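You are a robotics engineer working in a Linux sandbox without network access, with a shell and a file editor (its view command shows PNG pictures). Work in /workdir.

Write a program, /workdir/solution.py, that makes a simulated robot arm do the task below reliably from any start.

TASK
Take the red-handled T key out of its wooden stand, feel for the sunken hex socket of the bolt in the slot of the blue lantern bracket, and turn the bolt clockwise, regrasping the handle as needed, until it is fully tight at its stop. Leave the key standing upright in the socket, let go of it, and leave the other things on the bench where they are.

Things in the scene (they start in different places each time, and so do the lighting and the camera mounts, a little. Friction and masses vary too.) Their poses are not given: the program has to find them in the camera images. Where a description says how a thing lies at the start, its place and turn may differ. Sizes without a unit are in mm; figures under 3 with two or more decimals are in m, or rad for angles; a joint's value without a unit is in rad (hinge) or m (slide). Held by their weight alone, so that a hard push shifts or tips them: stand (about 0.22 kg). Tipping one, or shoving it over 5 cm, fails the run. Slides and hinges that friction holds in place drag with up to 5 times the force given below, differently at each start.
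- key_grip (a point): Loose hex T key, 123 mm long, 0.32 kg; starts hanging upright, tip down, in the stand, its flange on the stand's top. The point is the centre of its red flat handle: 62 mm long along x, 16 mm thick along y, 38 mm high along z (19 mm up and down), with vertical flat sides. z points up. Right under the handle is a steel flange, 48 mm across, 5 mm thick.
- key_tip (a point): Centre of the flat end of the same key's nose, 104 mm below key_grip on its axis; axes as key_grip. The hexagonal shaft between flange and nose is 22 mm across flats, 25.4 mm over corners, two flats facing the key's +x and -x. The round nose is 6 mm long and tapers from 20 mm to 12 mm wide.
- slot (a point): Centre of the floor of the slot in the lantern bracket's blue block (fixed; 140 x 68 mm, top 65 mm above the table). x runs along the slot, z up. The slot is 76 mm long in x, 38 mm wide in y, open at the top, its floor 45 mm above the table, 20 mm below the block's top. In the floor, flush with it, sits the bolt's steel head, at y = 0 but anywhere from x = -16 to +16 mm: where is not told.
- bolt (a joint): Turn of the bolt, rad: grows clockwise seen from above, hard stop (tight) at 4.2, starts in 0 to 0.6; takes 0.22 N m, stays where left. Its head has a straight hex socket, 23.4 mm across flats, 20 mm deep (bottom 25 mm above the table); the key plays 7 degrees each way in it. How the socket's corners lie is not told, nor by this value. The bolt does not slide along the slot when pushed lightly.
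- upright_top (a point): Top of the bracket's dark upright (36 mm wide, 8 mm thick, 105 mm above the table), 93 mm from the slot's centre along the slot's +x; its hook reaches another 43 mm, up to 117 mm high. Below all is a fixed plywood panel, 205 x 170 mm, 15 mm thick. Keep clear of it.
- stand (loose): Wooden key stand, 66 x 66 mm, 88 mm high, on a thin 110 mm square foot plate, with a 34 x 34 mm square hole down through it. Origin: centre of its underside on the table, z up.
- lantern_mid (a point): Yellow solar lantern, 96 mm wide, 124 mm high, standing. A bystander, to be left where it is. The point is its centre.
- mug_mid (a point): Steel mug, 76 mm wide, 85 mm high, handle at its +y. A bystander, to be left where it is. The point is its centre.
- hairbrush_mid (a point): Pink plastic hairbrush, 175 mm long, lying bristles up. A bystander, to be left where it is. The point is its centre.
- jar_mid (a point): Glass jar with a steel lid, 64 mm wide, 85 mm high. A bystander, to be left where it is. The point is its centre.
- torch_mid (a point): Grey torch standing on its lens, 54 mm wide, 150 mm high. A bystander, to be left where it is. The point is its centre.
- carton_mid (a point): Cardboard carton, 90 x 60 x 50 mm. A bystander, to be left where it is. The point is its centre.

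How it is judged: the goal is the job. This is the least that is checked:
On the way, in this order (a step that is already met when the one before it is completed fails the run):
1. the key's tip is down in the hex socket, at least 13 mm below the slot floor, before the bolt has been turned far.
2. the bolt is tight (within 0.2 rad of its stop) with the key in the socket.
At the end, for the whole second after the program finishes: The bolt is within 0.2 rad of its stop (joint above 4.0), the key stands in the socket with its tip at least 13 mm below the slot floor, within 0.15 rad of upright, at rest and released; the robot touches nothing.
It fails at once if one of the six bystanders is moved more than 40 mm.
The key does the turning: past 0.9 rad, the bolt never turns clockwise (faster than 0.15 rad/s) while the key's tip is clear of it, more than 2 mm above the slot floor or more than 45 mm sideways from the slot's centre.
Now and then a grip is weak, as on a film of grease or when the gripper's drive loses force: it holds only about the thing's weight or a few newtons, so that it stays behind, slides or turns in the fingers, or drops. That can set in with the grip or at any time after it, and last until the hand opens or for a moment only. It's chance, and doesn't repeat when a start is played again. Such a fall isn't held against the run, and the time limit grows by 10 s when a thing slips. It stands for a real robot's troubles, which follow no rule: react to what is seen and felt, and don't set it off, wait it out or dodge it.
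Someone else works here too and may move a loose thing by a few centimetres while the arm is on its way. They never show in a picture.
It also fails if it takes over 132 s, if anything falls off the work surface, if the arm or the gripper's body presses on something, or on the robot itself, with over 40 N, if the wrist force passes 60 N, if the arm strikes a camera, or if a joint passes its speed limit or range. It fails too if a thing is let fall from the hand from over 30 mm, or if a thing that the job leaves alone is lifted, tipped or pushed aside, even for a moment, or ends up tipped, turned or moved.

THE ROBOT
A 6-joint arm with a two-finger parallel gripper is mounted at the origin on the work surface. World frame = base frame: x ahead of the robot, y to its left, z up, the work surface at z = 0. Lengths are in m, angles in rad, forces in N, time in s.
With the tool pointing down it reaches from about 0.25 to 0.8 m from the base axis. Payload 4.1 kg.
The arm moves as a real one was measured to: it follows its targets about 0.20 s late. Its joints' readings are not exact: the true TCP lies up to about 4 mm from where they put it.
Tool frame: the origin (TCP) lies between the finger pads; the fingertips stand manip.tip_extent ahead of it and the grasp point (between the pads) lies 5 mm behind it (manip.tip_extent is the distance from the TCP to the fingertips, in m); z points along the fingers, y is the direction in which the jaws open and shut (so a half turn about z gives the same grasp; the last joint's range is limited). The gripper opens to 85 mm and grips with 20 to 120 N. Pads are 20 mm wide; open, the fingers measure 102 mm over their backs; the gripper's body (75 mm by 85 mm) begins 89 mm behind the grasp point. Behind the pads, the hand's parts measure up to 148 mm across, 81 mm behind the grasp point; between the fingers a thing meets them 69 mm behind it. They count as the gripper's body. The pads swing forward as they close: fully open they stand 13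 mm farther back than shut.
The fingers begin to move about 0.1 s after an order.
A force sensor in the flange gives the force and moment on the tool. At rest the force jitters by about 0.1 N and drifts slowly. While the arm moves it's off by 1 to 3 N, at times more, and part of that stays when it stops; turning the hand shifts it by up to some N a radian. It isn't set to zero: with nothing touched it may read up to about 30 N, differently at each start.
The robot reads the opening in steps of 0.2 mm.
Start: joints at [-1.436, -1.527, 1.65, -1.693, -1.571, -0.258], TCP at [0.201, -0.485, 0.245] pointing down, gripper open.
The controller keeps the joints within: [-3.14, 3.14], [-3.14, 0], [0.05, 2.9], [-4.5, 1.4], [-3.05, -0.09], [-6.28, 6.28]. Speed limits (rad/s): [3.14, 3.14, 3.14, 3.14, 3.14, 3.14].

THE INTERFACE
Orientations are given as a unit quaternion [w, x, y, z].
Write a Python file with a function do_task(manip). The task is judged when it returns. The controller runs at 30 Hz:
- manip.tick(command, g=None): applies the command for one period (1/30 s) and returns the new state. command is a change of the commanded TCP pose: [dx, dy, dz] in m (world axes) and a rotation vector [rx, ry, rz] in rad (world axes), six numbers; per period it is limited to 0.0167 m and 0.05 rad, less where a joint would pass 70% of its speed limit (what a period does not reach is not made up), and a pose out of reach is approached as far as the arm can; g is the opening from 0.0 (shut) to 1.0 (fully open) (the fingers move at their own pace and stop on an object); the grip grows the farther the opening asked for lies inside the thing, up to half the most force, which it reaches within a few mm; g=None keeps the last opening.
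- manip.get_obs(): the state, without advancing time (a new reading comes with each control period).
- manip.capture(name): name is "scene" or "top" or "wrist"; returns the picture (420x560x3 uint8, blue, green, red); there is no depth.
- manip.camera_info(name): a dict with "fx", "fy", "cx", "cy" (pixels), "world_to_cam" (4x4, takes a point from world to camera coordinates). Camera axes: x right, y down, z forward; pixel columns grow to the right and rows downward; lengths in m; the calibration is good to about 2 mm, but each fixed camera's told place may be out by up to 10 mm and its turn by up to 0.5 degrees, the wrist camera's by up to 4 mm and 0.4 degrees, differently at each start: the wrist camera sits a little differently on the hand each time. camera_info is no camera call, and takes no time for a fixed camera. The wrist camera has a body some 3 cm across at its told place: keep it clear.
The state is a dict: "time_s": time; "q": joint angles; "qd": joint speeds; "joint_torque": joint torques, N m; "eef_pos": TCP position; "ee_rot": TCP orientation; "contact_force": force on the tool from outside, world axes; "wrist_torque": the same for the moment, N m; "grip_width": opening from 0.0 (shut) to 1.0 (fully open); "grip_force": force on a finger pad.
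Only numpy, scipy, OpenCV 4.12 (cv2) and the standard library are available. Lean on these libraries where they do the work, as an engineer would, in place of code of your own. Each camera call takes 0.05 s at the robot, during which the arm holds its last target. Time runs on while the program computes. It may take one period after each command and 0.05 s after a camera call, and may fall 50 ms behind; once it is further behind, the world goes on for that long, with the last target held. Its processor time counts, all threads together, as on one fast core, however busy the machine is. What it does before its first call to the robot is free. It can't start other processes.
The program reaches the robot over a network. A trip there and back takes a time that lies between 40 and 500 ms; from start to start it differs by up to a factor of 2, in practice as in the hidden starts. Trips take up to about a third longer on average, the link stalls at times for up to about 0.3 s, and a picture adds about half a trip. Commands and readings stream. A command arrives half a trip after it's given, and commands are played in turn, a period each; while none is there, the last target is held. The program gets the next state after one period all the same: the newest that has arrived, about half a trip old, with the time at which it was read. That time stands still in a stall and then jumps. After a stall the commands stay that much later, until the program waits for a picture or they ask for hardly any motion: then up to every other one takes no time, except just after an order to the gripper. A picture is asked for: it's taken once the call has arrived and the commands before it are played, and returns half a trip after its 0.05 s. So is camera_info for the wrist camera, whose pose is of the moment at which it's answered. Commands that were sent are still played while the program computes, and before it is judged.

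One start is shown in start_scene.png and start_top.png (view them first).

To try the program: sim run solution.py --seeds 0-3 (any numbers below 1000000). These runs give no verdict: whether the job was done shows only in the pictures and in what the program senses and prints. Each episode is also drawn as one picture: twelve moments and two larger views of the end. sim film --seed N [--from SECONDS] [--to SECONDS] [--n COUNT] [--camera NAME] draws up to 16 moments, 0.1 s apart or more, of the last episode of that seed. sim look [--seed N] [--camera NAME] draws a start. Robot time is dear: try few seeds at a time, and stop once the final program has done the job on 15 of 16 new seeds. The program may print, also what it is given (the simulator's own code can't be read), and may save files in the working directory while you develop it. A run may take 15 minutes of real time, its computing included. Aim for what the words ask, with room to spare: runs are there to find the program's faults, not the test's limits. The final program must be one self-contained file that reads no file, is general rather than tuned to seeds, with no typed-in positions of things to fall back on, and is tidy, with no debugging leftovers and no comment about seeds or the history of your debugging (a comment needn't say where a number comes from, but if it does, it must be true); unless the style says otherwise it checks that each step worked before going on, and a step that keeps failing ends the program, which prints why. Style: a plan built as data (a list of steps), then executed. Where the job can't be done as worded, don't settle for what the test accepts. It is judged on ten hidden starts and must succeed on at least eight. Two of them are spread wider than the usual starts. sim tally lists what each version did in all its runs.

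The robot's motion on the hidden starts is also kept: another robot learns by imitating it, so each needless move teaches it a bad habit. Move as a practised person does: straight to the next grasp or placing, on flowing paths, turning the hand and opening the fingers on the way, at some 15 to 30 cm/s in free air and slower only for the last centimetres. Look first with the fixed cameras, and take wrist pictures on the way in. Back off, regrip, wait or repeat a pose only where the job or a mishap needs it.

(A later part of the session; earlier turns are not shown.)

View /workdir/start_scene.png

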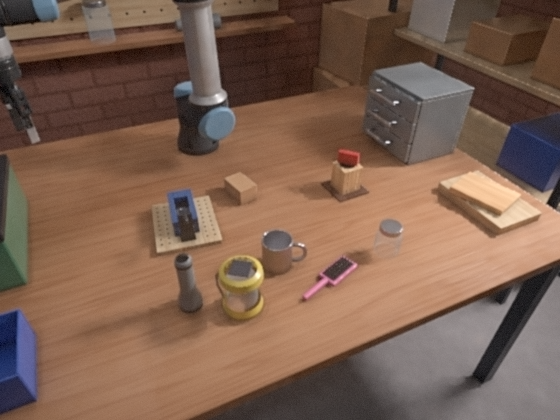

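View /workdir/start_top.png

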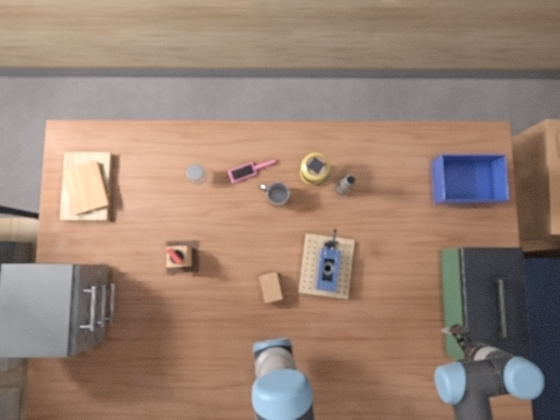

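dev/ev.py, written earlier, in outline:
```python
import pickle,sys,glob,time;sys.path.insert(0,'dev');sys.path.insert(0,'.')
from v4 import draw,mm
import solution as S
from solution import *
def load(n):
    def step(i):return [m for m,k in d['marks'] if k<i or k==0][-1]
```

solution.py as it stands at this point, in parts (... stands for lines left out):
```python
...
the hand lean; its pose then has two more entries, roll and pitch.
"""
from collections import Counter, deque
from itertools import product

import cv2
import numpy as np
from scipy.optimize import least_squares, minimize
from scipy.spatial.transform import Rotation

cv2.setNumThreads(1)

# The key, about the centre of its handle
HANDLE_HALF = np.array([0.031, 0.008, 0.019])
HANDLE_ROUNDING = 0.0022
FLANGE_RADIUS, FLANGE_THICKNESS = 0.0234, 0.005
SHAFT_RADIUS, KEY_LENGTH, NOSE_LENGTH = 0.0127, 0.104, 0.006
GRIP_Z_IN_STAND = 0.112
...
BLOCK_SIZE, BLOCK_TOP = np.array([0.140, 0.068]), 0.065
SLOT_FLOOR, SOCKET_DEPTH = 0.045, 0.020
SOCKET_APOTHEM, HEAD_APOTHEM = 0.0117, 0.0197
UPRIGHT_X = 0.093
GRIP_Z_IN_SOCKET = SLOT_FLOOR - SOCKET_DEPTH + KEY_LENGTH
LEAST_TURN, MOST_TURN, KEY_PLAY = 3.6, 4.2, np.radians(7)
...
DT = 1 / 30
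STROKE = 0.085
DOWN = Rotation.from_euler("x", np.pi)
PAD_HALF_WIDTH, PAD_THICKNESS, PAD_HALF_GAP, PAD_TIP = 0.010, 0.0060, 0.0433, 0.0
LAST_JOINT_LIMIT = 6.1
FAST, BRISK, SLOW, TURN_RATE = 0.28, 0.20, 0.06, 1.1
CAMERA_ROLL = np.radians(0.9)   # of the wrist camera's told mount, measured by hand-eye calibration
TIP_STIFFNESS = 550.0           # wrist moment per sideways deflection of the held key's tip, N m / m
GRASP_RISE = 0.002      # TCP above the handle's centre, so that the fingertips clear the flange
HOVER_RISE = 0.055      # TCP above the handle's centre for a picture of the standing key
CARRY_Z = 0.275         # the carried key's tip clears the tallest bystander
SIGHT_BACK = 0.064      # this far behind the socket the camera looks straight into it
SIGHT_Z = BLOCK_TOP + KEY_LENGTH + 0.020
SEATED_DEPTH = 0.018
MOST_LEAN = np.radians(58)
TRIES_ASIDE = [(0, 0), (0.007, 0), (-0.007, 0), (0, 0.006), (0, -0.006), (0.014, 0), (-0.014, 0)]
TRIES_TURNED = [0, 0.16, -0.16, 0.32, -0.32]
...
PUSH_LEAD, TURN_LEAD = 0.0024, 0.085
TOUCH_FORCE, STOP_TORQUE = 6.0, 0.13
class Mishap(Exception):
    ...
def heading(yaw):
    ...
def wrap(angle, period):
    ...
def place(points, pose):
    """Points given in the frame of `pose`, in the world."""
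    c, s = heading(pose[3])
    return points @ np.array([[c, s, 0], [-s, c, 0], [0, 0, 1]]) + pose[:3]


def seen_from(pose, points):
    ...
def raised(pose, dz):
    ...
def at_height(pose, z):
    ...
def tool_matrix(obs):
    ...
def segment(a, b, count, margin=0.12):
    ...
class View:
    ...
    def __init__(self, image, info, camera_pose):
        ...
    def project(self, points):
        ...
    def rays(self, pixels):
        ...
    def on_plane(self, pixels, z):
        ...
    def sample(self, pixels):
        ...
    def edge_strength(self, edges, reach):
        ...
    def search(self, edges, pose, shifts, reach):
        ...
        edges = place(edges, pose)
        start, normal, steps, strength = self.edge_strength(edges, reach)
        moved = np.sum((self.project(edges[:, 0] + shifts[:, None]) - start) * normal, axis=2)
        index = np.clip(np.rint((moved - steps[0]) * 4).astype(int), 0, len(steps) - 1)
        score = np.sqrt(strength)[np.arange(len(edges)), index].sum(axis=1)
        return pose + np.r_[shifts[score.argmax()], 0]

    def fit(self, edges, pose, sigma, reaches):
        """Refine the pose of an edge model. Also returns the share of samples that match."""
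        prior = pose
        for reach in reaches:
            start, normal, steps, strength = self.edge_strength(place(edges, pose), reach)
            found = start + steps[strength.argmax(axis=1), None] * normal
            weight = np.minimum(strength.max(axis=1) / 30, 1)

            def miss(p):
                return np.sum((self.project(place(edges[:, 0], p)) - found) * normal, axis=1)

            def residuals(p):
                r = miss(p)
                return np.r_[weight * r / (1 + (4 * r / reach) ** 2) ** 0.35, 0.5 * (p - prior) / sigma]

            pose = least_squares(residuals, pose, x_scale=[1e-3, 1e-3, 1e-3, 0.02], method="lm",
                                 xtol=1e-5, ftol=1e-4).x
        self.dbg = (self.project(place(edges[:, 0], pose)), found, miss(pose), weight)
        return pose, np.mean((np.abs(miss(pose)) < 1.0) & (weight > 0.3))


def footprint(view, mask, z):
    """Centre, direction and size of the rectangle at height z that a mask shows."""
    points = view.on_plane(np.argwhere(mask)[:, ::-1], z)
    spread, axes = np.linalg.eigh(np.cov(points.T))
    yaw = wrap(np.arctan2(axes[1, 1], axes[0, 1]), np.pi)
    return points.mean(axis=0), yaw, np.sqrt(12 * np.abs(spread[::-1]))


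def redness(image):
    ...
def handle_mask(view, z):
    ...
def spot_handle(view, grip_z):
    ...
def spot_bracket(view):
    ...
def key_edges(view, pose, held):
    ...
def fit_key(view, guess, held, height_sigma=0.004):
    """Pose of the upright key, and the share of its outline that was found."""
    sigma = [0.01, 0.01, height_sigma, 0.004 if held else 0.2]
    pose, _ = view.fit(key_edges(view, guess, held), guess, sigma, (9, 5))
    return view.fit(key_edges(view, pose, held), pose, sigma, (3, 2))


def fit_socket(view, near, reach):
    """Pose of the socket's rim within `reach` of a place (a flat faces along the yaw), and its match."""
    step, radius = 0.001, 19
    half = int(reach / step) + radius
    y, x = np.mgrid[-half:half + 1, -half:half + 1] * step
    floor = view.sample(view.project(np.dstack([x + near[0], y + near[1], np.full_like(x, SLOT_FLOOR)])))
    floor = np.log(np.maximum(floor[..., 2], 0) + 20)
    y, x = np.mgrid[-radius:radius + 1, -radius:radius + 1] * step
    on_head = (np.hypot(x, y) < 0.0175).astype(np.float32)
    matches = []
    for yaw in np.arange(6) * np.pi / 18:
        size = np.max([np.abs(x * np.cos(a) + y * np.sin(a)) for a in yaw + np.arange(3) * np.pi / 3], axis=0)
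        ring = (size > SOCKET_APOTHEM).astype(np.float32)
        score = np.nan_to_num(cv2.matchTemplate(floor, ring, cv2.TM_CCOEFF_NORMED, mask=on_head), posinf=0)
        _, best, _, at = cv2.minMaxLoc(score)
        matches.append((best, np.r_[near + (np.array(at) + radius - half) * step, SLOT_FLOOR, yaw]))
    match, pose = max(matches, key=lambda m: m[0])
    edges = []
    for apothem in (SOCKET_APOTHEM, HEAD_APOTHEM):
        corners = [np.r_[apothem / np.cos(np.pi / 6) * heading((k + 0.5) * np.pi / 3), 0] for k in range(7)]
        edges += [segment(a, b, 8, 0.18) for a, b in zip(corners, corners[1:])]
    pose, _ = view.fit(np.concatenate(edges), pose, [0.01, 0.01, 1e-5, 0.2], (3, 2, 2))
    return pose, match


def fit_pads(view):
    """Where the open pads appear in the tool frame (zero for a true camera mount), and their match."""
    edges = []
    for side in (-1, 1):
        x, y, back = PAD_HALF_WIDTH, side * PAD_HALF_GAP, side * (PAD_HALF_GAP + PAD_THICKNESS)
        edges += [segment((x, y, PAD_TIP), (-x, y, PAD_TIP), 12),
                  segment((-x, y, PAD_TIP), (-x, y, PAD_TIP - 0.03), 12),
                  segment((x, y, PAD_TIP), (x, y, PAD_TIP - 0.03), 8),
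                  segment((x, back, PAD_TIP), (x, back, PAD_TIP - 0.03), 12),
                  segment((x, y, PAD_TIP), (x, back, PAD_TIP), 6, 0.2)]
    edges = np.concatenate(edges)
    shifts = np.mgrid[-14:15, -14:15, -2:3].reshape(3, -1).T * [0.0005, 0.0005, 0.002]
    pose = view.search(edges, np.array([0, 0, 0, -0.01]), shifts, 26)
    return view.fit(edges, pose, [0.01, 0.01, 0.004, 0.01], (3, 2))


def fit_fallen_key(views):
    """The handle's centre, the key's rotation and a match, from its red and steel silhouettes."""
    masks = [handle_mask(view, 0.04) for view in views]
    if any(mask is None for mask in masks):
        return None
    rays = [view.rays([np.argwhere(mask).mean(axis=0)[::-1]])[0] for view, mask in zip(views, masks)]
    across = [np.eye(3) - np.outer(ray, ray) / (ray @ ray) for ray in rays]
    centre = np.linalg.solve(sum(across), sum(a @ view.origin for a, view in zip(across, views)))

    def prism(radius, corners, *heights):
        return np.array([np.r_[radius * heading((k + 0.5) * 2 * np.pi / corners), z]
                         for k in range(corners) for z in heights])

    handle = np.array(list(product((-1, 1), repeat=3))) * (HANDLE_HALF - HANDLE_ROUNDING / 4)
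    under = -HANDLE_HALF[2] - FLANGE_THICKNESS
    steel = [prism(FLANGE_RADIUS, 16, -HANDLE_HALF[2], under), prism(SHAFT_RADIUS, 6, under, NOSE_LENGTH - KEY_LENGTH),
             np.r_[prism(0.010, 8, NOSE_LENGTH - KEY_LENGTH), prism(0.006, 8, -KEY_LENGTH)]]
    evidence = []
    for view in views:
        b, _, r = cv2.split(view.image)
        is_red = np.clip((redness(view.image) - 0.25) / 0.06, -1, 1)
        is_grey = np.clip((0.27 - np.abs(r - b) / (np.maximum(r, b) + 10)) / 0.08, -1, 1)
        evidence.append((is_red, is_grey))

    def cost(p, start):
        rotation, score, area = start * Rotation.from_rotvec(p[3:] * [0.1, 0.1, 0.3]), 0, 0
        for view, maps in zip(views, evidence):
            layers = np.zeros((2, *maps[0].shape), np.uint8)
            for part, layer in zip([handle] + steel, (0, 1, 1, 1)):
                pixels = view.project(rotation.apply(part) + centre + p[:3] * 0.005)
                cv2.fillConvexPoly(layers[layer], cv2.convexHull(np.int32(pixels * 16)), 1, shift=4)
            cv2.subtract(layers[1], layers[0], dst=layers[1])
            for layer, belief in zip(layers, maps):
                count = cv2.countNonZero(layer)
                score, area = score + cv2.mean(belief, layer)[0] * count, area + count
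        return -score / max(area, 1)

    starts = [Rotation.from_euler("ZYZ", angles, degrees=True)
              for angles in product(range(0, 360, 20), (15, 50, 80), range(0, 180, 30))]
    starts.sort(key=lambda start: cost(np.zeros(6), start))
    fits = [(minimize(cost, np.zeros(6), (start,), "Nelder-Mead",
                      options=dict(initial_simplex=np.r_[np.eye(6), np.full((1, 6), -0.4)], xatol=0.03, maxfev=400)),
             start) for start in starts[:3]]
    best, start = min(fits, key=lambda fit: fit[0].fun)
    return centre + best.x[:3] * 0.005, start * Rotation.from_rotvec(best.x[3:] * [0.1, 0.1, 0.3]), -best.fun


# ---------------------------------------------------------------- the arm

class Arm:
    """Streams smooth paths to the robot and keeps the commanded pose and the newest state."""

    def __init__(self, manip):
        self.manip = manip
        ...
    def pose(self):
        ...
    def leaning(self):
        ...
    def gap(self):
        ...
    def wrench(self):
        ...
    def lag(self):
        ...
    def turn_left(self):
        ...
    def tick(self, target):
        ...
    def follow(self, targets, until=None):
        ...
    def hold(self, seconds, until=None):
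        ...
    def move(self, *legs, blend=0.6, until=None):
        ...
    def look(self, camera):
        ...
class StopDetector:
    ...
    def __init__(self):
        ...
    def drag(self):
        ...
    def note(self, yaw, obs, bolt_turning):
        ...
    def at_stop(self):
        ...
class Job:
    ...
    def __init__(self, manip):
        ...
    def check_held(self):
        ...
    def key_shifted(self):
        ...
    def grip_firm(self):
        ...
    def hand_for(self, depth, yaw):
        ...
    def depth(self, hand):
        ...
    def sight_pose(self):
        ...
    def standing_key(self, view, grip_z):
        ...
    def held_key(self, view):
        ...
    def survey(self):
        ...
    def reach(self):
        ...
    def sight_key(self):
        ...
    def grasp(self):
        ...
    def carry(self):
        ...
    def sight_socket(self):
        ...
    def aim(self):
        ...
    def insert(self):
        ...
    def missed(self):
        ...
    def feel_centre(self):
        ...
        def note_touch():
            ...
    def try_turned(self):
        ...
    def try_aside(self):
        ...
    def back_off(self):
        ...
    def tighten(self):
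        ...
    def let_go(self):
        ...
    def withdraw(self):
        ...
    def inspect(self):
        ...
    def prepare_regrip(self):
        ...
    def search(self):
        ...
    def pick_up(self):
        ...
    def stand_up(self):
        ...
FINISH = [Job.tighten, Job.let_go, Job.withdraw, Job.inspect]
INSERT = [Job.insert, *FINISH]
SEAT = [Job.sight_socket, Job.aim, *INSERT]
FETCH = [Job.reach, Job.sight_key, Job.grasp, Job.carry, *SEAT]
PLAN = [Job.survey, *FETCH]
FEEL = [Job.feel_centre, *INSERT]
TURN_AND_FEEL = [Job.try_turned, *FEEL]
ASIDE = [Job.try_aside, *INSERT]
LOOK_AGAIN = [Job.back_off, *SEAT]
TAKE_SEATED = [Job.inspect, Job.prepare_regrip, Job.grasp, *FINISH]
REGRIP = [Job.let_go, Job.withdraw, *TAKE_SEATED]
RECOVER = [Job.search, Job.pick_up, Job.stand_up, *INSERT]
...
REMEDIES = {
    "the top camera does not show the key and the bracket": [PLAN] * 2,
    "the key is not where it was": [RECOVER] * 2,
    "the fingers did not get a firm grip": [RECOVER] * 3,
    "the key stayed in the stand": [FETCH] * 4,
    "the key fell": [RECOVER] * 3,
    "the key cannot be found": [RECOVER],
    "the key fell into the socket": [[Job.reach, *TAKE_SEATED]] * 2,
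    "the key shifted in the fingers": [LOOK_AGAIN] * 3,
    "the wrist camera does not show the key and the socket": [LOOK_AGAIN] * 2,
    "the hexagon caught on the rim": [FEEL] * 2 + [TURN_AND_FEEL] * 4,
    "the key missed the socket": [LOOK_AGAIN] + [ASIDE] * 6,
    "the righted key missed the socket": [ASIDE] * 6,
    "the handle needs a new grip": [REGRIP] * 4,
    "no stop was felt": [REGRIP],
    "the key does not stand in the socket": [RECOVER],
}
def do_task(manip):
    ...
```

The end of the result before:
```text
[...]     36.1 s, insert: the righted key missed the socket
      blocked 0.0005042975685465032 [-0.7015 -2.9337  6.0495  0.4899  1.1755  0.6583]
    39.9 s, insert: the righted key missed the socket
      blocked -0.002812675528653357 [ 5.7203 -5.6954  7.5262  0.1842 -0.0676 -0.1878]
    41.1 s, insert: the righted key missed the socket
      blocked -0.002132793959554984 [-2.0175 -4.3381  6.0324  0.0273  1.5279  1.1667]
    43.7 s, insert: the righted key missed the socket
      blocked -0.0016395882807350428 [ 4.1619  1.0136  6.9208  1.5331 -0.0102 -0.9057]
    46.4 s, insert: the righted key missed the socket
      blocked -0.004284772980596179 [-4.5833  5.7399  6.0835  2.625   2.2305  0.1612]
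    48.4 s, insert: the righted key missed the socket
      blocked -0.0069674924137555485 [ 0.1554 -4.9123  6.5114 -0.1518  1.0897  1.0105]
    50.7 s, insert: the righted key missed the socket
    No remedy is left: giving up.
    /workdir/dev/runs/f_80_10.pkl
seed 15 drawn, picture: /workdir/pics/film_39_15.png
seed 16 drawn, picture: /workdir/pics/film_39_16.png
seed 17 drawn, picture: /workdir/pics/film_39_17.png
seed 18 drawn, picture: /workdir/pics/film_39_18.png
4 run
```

```bash
cd /workdir; sim film --seed 15 --from 16 --to 20.5 --n 8; sim film --seed 17 --from 20 --to 46 --n 12; cat > dev/t3.py <<'E'
from ev import *
def outline(v,c,R):
    im=v.image.astype(np.uint8).copy();pr=lambda r,n,*h:np.array([np.r_[r*heading((k+.5)*2*np.pi/n),z] for k in range(n) for z in h])
    for part in(np.array(list(product((-1,1),repeat=3)))*HANDLE_HALF,pr(.0234,16,-.019,-.024),pr(.0127,6,-.024,-.098),pr(.006,8,-.104)):
        cv2.polylines(im,[cv2.convexHull(np.int32(v.project(R.apply(part)+c)*16))],True,(0,255,0),1,cv2.LINE_AA,4)
    u=v.project(R.apply([0,0,-.04])+c);return cv2.warpAffine(im,np.array([[1.8,0,200-1.8*u[0]],[0,1.8,210-1.8*u[1]]]),(400,420))
rows=[]
for n in sorted(glob.glob('dev/runs/%s_*'%sys.argv[1])):
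    d,info,X,P=load(n);pads,q=fit_pads(View(P['sight_key'][0]['im'],info,X));X[:3,3]-=pads[:3]
    for k in range(0,len(P.get('search',[])),3):
        V=[View(p['im'],info,tool_matrix(p['o'])@X) for p in P['search'][k+1:k+3]];f=fit_fallen_key(V);print(n,f[0]*1e3,f[1].as_euler('ZYZ',degrees=True),f[2])
        rows.append(np.hstack([outline(v,*f[:2]) for v in V]+[P['stand_up'][k//3]['im'] if k//3<len(P.get('stand_up',[])) else np.zeros((420,560,3),np.uint8)]))
cv2.imwrite('dev/a.png',np.vstack(rows))
E
python3 dev/t3.py f
```

View /workdir/dev/a.png

```text
picture: /workdir/pics/part_0_15.png
picture: /workdir/pics/part_1_17.png
dev/runs/f_188_65.pkl [549.39   9.76  17.24] [-56.17  76.16  86.36] 0.7473971736427262
dev/runs/f_80_10.pkl [479.48 -55.16  18.22] [ 52.41  77.67 132.12] 0.7635118234927284
dev/runs/f_83_90.pkl [597.71 -14.94  23.84] [ 63.39  55.11 103.41] 0.6784287126686469
dev/runs/f_83_90.pkl [425.63  77.03  16.45] [164.16  79.28  82.17] 0.8158065567110926
```

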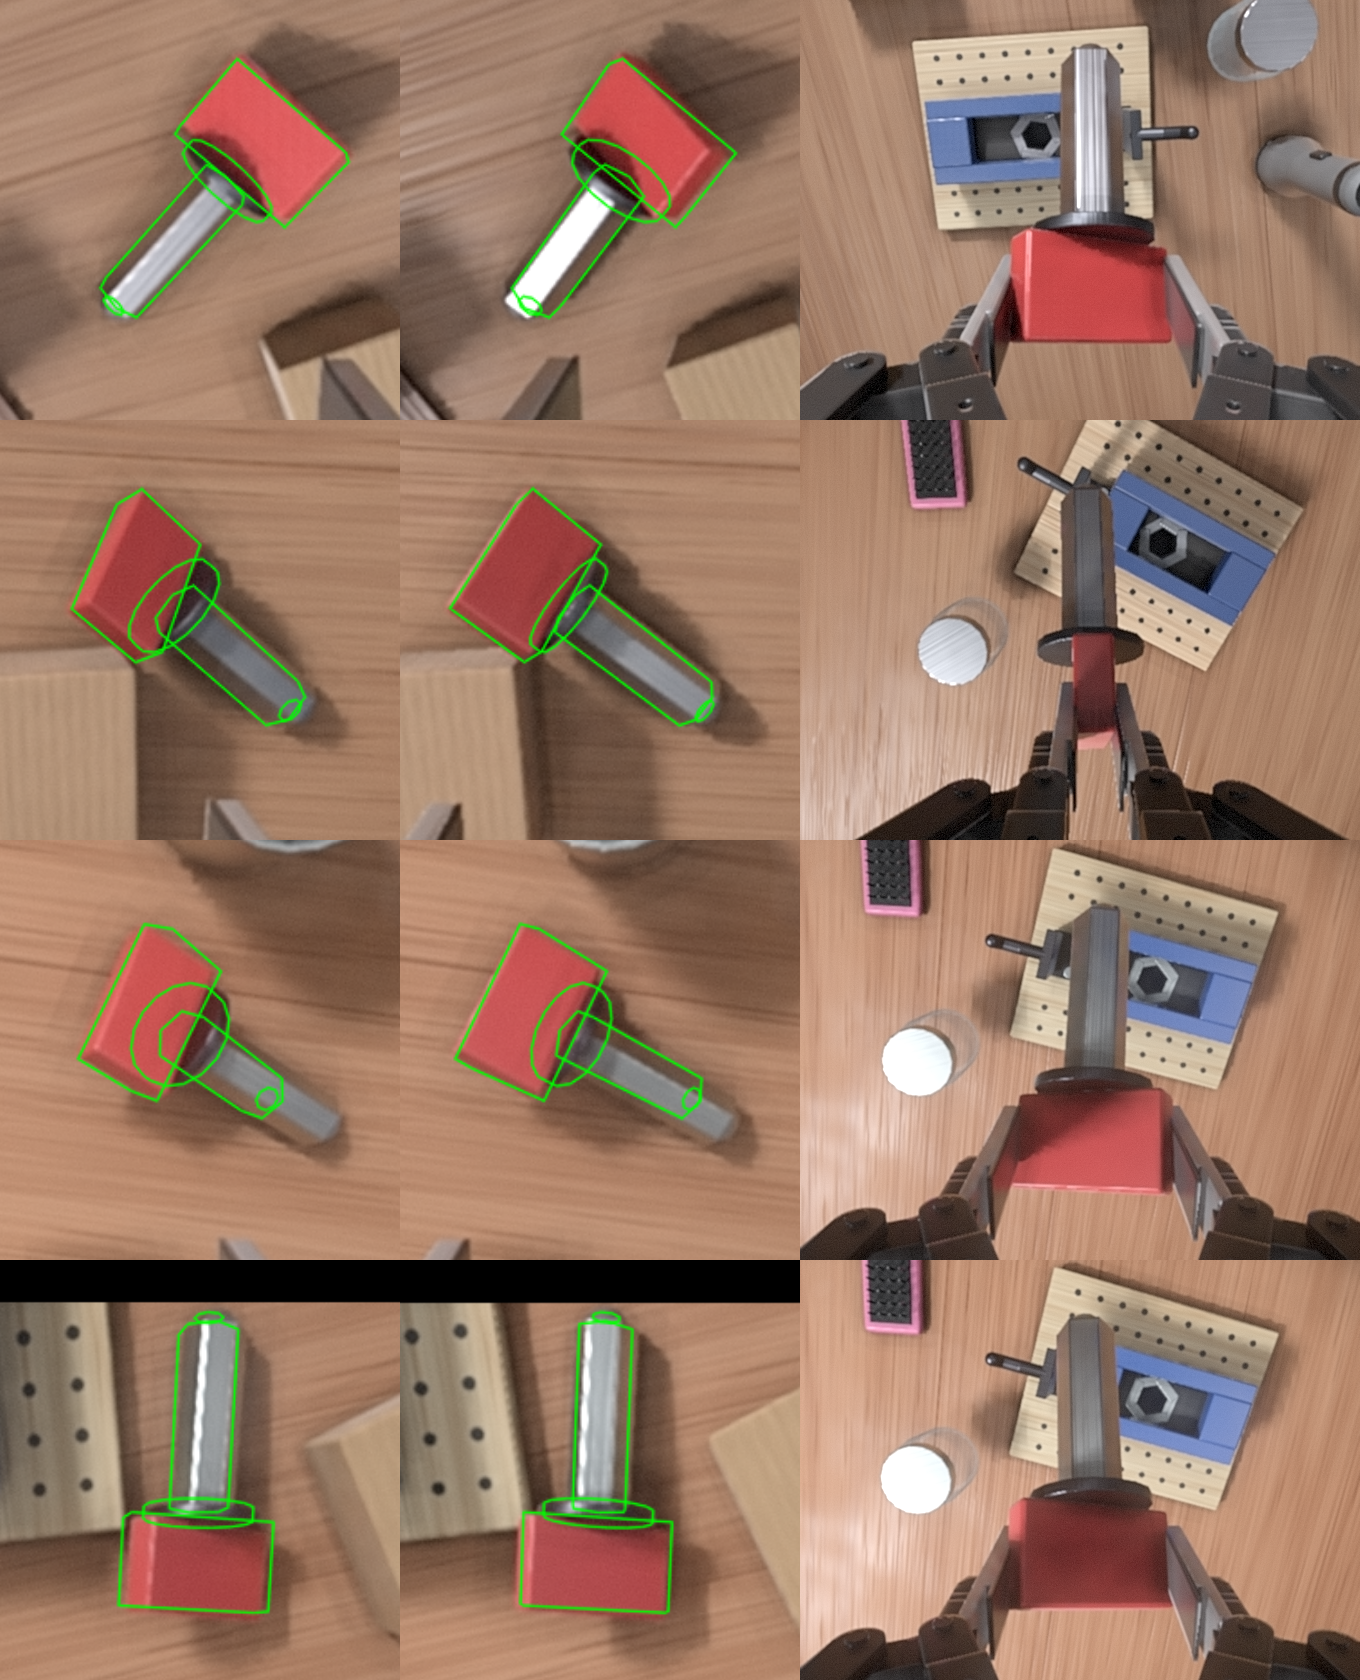

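View /workdir/pics/film_39_15.png

View /workdir/pics/part_1_17.png

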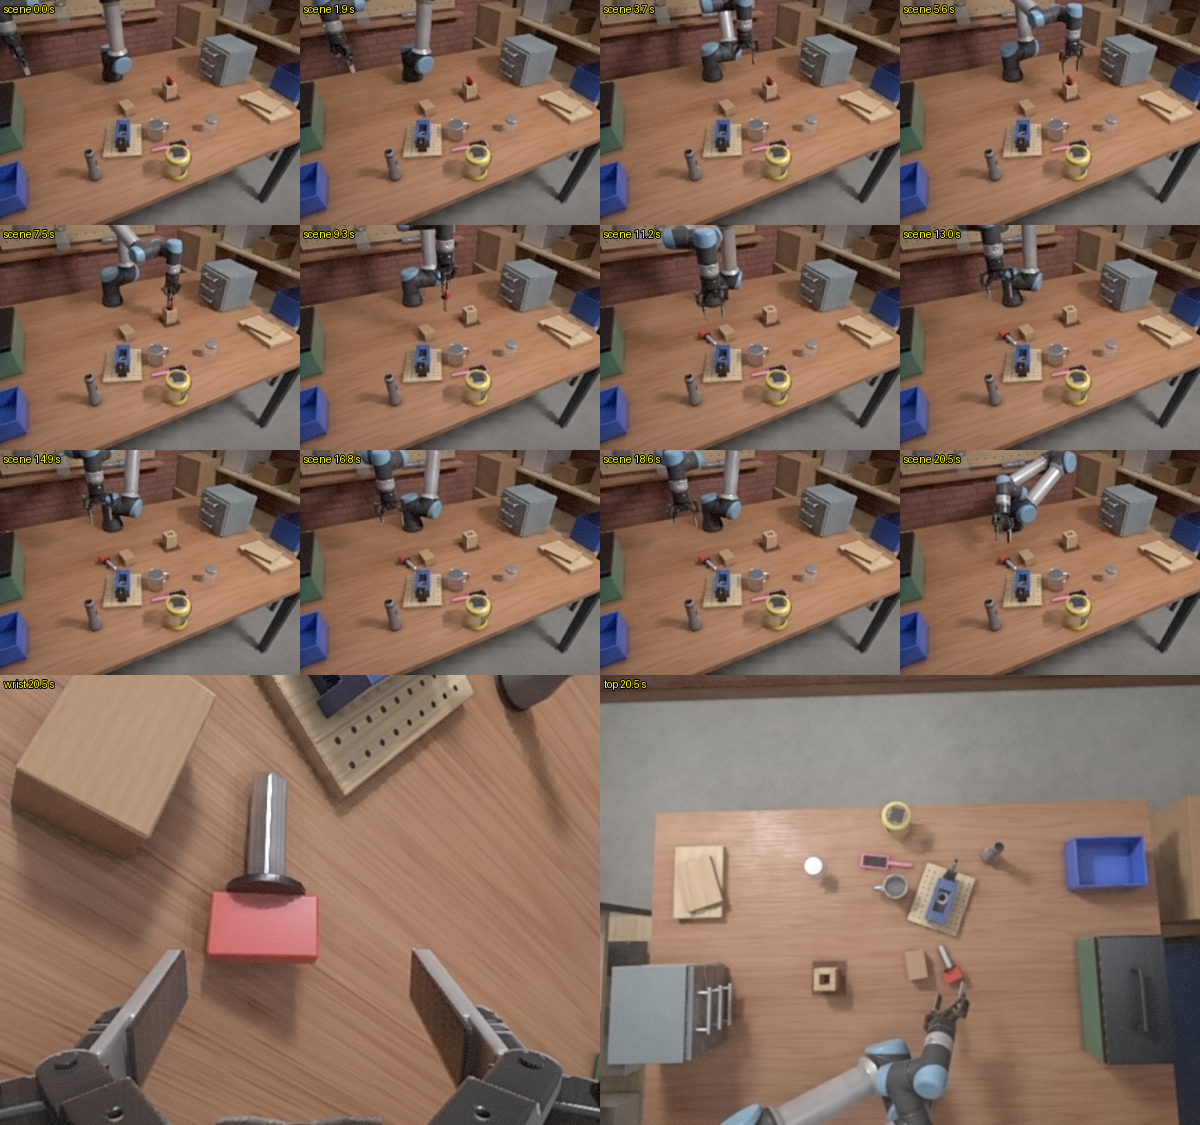

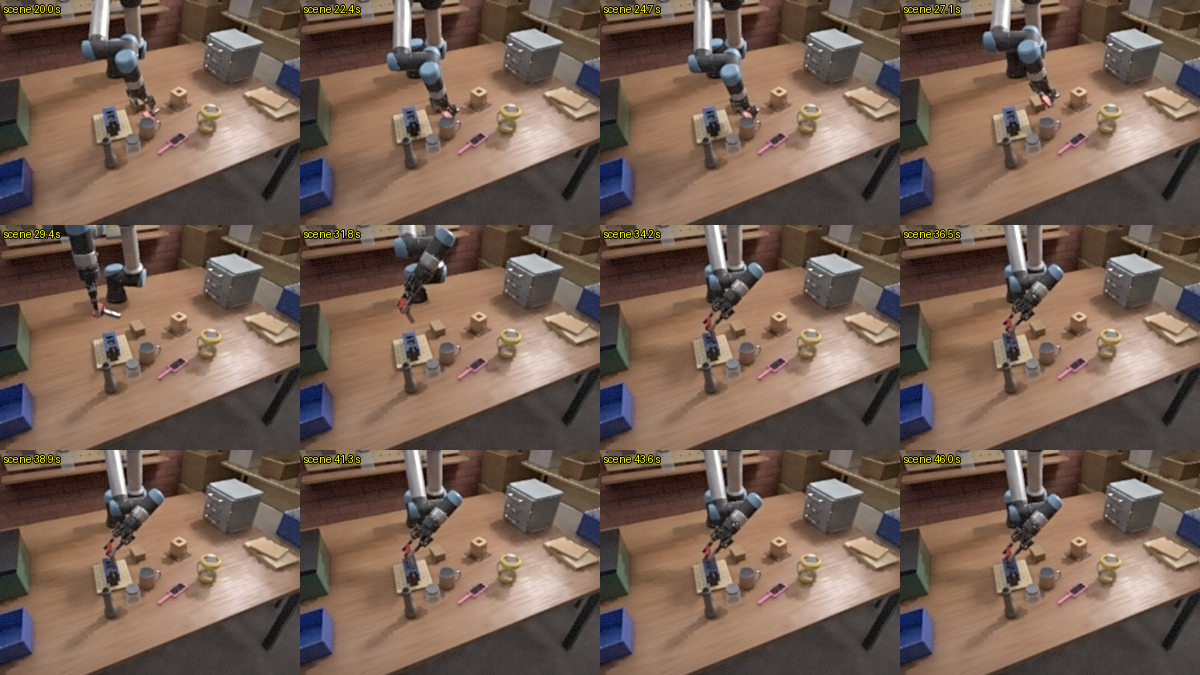

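```bash
cd /workdir; python3 - <<'E'
s=open('solution.py').read()
def rep(a,b):
    global s
    assert s.count(a)==1,a
    s=s.replace(a,b)
def between(a,b,new):
    global s
    i=s.index(a);j=s.index(b,i) if b else len(s);s=s[:i]+new+s[j:]
rep('''    """Points given in the frame of `pose`, in the world."""
''','''    """Points given in the frame of `pose`, in the world. A fallen key's pose ends in a rotation vector."""
    if len(pose) == 6:
        return points @ Rotation.from_rotvec(pose[3:]).as_matrix().T + pose[:3]
''')
between("    def fit(self, edges","def footprint",'''
def fit_edges(sightings, pose, sigma, reaches):
    """Refine the pose of a thing from (view, edges) pairs. Also returns the share of samples that match."""
    prior = pose
    for reach in reaches:
        found = []
        for view, edges in sightings:
            start, normal, steps, strength = view.edge_strength(place(edges, pose), reach)
            found.append((start + steps[strength.argmax(axis=1), None] * normal, normal, strength.max(axis=1)))
        pixels, normal, strength = map(np.concatenate, zip(*found))
        weight = np.minimum(strength / 30, 1)

        def miss(p):
            model = np.concatenate([view.project(place(edges[:, 0], p)) for view, edges in sightings])
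            return np.sum((model - pixels) * normal, axis=1)

        def residuals(p):
            r = miss(p)
            return np.r_[weight * r / (1 + (4 * r / reach) ** 2) ** 0.35, 0.5 * (p - prior) / sigma]

        pose = least_squares(residuals, pose, x_scale=[1e-3] * 3 + [0.02] * (len(pose) - 3), method="lm",
                             xtol=1e-5, ftol=1e-4).x
    return pose, np.mean((np.abs(miss(pose)) < 1.0) & (weight > 0.3))


''')
rep("view.fit(key_edges(view, guess, held), guess,","fit_edges([(view, key_edges(view, guess, held))], guess,")
rep("view.fit(key_edges(view, pose, held), pose,","fit_edges([(view, key_edges(view, pose, held))], pose,")
rep("view.fit(np.concatenate(edges), pose,","fit_edges([(view, np.concatenate(edges))], pose,")
rep("view.fit(edges, pose,","fit_edges([(view, edges)], pose,")
between("def fit_fallen_key","# ---------------------------------------------------------------- the arm",'''def key_parts():
    """Corners of the key's convex parts: handle, flange, shaft and nose."""
    def prism(radius, corners, *heights):
        return np.array([np.r_[radius * heading((k + 0.5) * 2 * np.pi / corners), z]
                         for k in range(corners) for z in heights])

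    chamfered = HANDLE_HALF - HANDLE_ROUNDING * 0.6 * (1 - np.eye(3))
    under, shoulder = -HANDLE_HALF[2] - FLANGE_THICKNESS, NOSE_LENGTH - KEY_LENGTH
    return [np.concatenate([chamfered * signs for signs in product((-1, 1), repeat=3)]),
            prism(FLANGE_RADIUS, 16, -HANDLE_HALF[2], under), prism(SHAFT_RADIUS, 6, under, shoulder),
            np.r_[prism(0.010, 8, shoulder), prism(0.006, 8, -KEY_LENGTH)]]


KEY_PARTS = key_parts()


def key_silhouette(view, pose):
    """Edge samples along the outline of the key, however it lies."""
    pixels = [view.project(place(part, pose)).astype(np.float32) for part in KEY_PARTS]
    hulls = [cv2.convexHull(corners, returnPoints=False)[:, 0] for corners in pixels]
    edges = []
    for n, (part, hull) in enumerate(zip(KEY_PARTS, hulls)):
        others = [pixels[k][hulls[k]] for k in range(len(hulls)) if k != n]
        for a, b in zip(hull, np.roll(hull, 1)):
            count = int(np.linalg.norm(pixels[n][a] - pixels[n][b]) / 4)
            samples = segment(part[a], part[b], count)
            edges += [sample for sample, pixel in zip(samples, view.project(place(samples[:, 0], pose)))
                      if all(cv2.pointPolygonTest(other, pixel, True) < -1 for other in others)]
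    return np.array(edges)


def triangulate_handle(views):
    masks = [handle_mask(view, 0.04) for view in views]
    if any(mask is None for mask in masks):
        return None
    rays = [view.rays([np.argwhere(mask).mean(axis=0)[::-1]])[0] for view, mask in zip(views, masks)]
    across = [np.eye(3) - np.outer(ray, ray) / (ray @ ray) for ray in rays]
    return np.linalg.solve(sum(across), sum(a @ view.origin for a, view in zip(across, views)))


def fit_loose_key(views, centre, rotations):
    """Full pose of the key, and its match, given about where its handle is and rotations to try."""
    evidence = []
    for view in views:
        b, _, r = cv2.split(view.image)
        evidence.append((np.clip((redness(view.image) - 0.25) / 0.06, -1, 1),
                         np.clip((0.27 - np.abs(r - b) / (np.maximum(r, b) + 10)) / 0.08, -0.3, 1)))

    def coverage(pose):
        """How much red the handle covers, and how much grey the steel."""
        score = 0
        for view, beliefs in zip(views, evidence):
            red, steel = np.zeros((2, *view.image.shape[:2]), np.uint8)
            for part, layer in zip(KEY_PARTS, (red, steel, steel, steel)):
                cv2.fillConvexPoly(layer, cv2.convexHull(np.int32(view.project(place(part, pose)))), 1)
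            score += sum(cv2.mean(belief, layer)[0] * cv2.countNonZero(layer)
                         for belief, layer in zip(beliefs, (red, cv2.subtract(steel, red))))
        return score

    fits = []
    for pose in sorted((np.r_[centre, r.as_rotvec()] for r in rotations), key=coverage)[-8:]:
        for reaches in ((12, 9), (6, 4), (3, 2)):
            pose, match = fit_edges([(view, key_silhouette(view, pose)) for view in views], pose,
                                    [0.003] * 3 + [0.1] * 3, reaches)
        fits.append((pose, match, coverage(pose)))
    print([(round(f[1], 2), round(f[2])) for f in fits])
    return max(fits, key=lambda fit: fit[1] * fit[2])[:2]


''')
rep("import least_squares, minimize","import least_squares")
open('solution.py','w').write(s)
E
cat > dev/t3.py <<'E'
from ev import *
def outline(v,p):
    im=v.image.astype(np.uint8).copy();u=v.project(place(np.array([0,0,-.04]),p));s=1.6;A=np.array([[s,0,200-s*u[0]],[0,s,210-s*u[1]]]);im=cv2.warpAffine(im,A,(400,420))
    for q in v.project(place(key_silhouette(v,p)[:,0],p)):cv2.circle(im,tuple(np.rint(A@np.r_[q,1]).astype(int)),1,(0,255,0),-1)
    return im
rows=[]
LY=[Rotation.from_euler("ZYZ", a, degrees=True) for a in product(range(0, 360, 10), (5,30, 55, 80), range(0, 180, 30))]
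for n in sorted(glob.glob('dev/runs/%s_*'%sys.argv[1])):
    d,info,X,P=load(n);pads,q=fit_pads(View(P['sight_key'][0]['im'],info,X));X[:3,3]-=pads[:3]
    for k in range(0,len(P.get('search',[])),3):
        V=[View(p['im'],info,tool_matrix(p['o'])@X) for p in P['search'][k+1:k+3]];t=time.process_time();c=triangulate_handle(V)
        f,m=fit_loose_key(V,c,LY);print(n,c*1e3,f[:3]*1e3,Rotation.from_rotvec(f[3:]).as_euler('ZYZ',degrees=True),m,time.process_time()-t)
        row=[outline(v,f) for v in V]
        if k//3<len(P.get('stand_up',[])):
            v=View(P['stand_up'][k//3]['im'],info,X)
            g,m=fit_loose_key([v],np.zeros(3),[Rotation.from_euler('YZ',(180+a,b),degrees=True) for a in (40,50,60,70) for b in range(0,180,15)]);print('   hand',g[:3]*1e3,Rotation.from_rotvec(g[3:]).as_euler('XYZ',degrees=True),m);row.append(outline(v,g))
        else: row.append(row[0]*0)
        rows.append(np.hstack(row))
cv2.imwrite('dev/a.png',np.vstack(rows))
E
python3 dev/t3.py f | sed 's/np.float64//g'
```

View /workdir/dev/a.png

```text
[((0.61), 10992), ((0.67), 11490), ((0.56), 11028), ((0.51), 11338), ((0.63), 11662), ((0.49), 10950), ((0.53), 11096), ((0.53), 10702)]
dev/runs/f_188_65.pkl [551.81   9.54  25.35] [551.98   9.87  15.49] [-56.54  80.68  73.07] 0.671957671957672 0.949155706
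[((0.78), 25960), ((0.72), 26298), ((0.73), 26291), ((0.68), 24865), ((0.55), 26724), ((0.7), 24877), ((0.56), 26701), ((0.72), 26296)]
   hand [ 0.96  0.09 -7.25] [ 179.08  -60.12 -126.06] 0.7766990291262136
[((0.5), 11134), ((0.74), 12019), ((0.53), 9759), ((0.48), 11177), ((0.45), 10770), ((0.46), 11178), ((0.58), 11140), ((0.74), 12024)]
dev/runs/f_80_10.pkl [478.82 -54.82  21.28] [479.17 -54.82  17.03] [ 54.52  81.6  123.62] 0.7446808510638298 0.943312047
[((0.48), 5151), ((0.72), 7842), ((0.56), 4090), ((0.8), 8332), ((0.49), 7211), ((0.88), 10097), ((0.59), 7477), ((0.86), 10120)]
   hand [ 0.45 -1.23 19.7 ] [-179.32  -57.47  178.86] 0.8838709677419355
[((0.51), 8525), ((0.57), 10676), ((0.54), 9118), ((0.45), 10395), ((0.54), 10728), ((0.52), 10309), ((0.51), 10307), ((0.55), 10763)]
dev/runs/f_83_90.pkl [598.68 -14.81  29.11] [598.31 -13.15  24.84] [63.87 77.65 97.26] 0.5654450261780105 0.9703708859999995
[((0.73), 21928), ((0.7), 23586), ((0.54), 21097), ((0.61), 24939), ((0.75), 21940), ((0.68), 24480), ((0.51), 24535), ((0.55), 24406)]
   hand [ 1.91 -0.24 -4.65] [ 170.5   -67.13 -107.93] 0.6764705882352942
[((0.43), 8159), ((0.54), 12459), ((0.44), 8054), ((0.67), 12865), ((0.45), 9943), ((0.57), 13426), ((0.69), 12886), ((0.67), 12885)]
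dev/runs/f_83_90.pkl [425.16  77.9   22.95] [423.27  78.86  12.  ] [162.28  75.24  91.01] 0.6911764705882353 0.9097290600000001
[((0.82), 22756), ((0.82), 22756), ((0.56), 20612), ((0.83), 22756), ((0.54), 22939), ((0.71), 22159), ((0.82), 22756), ((0.82), 22756)]
   hand [ 2.49  0.18 -8.06] [-178.76  -58.81 -119.47] 0.8275862068965517
```

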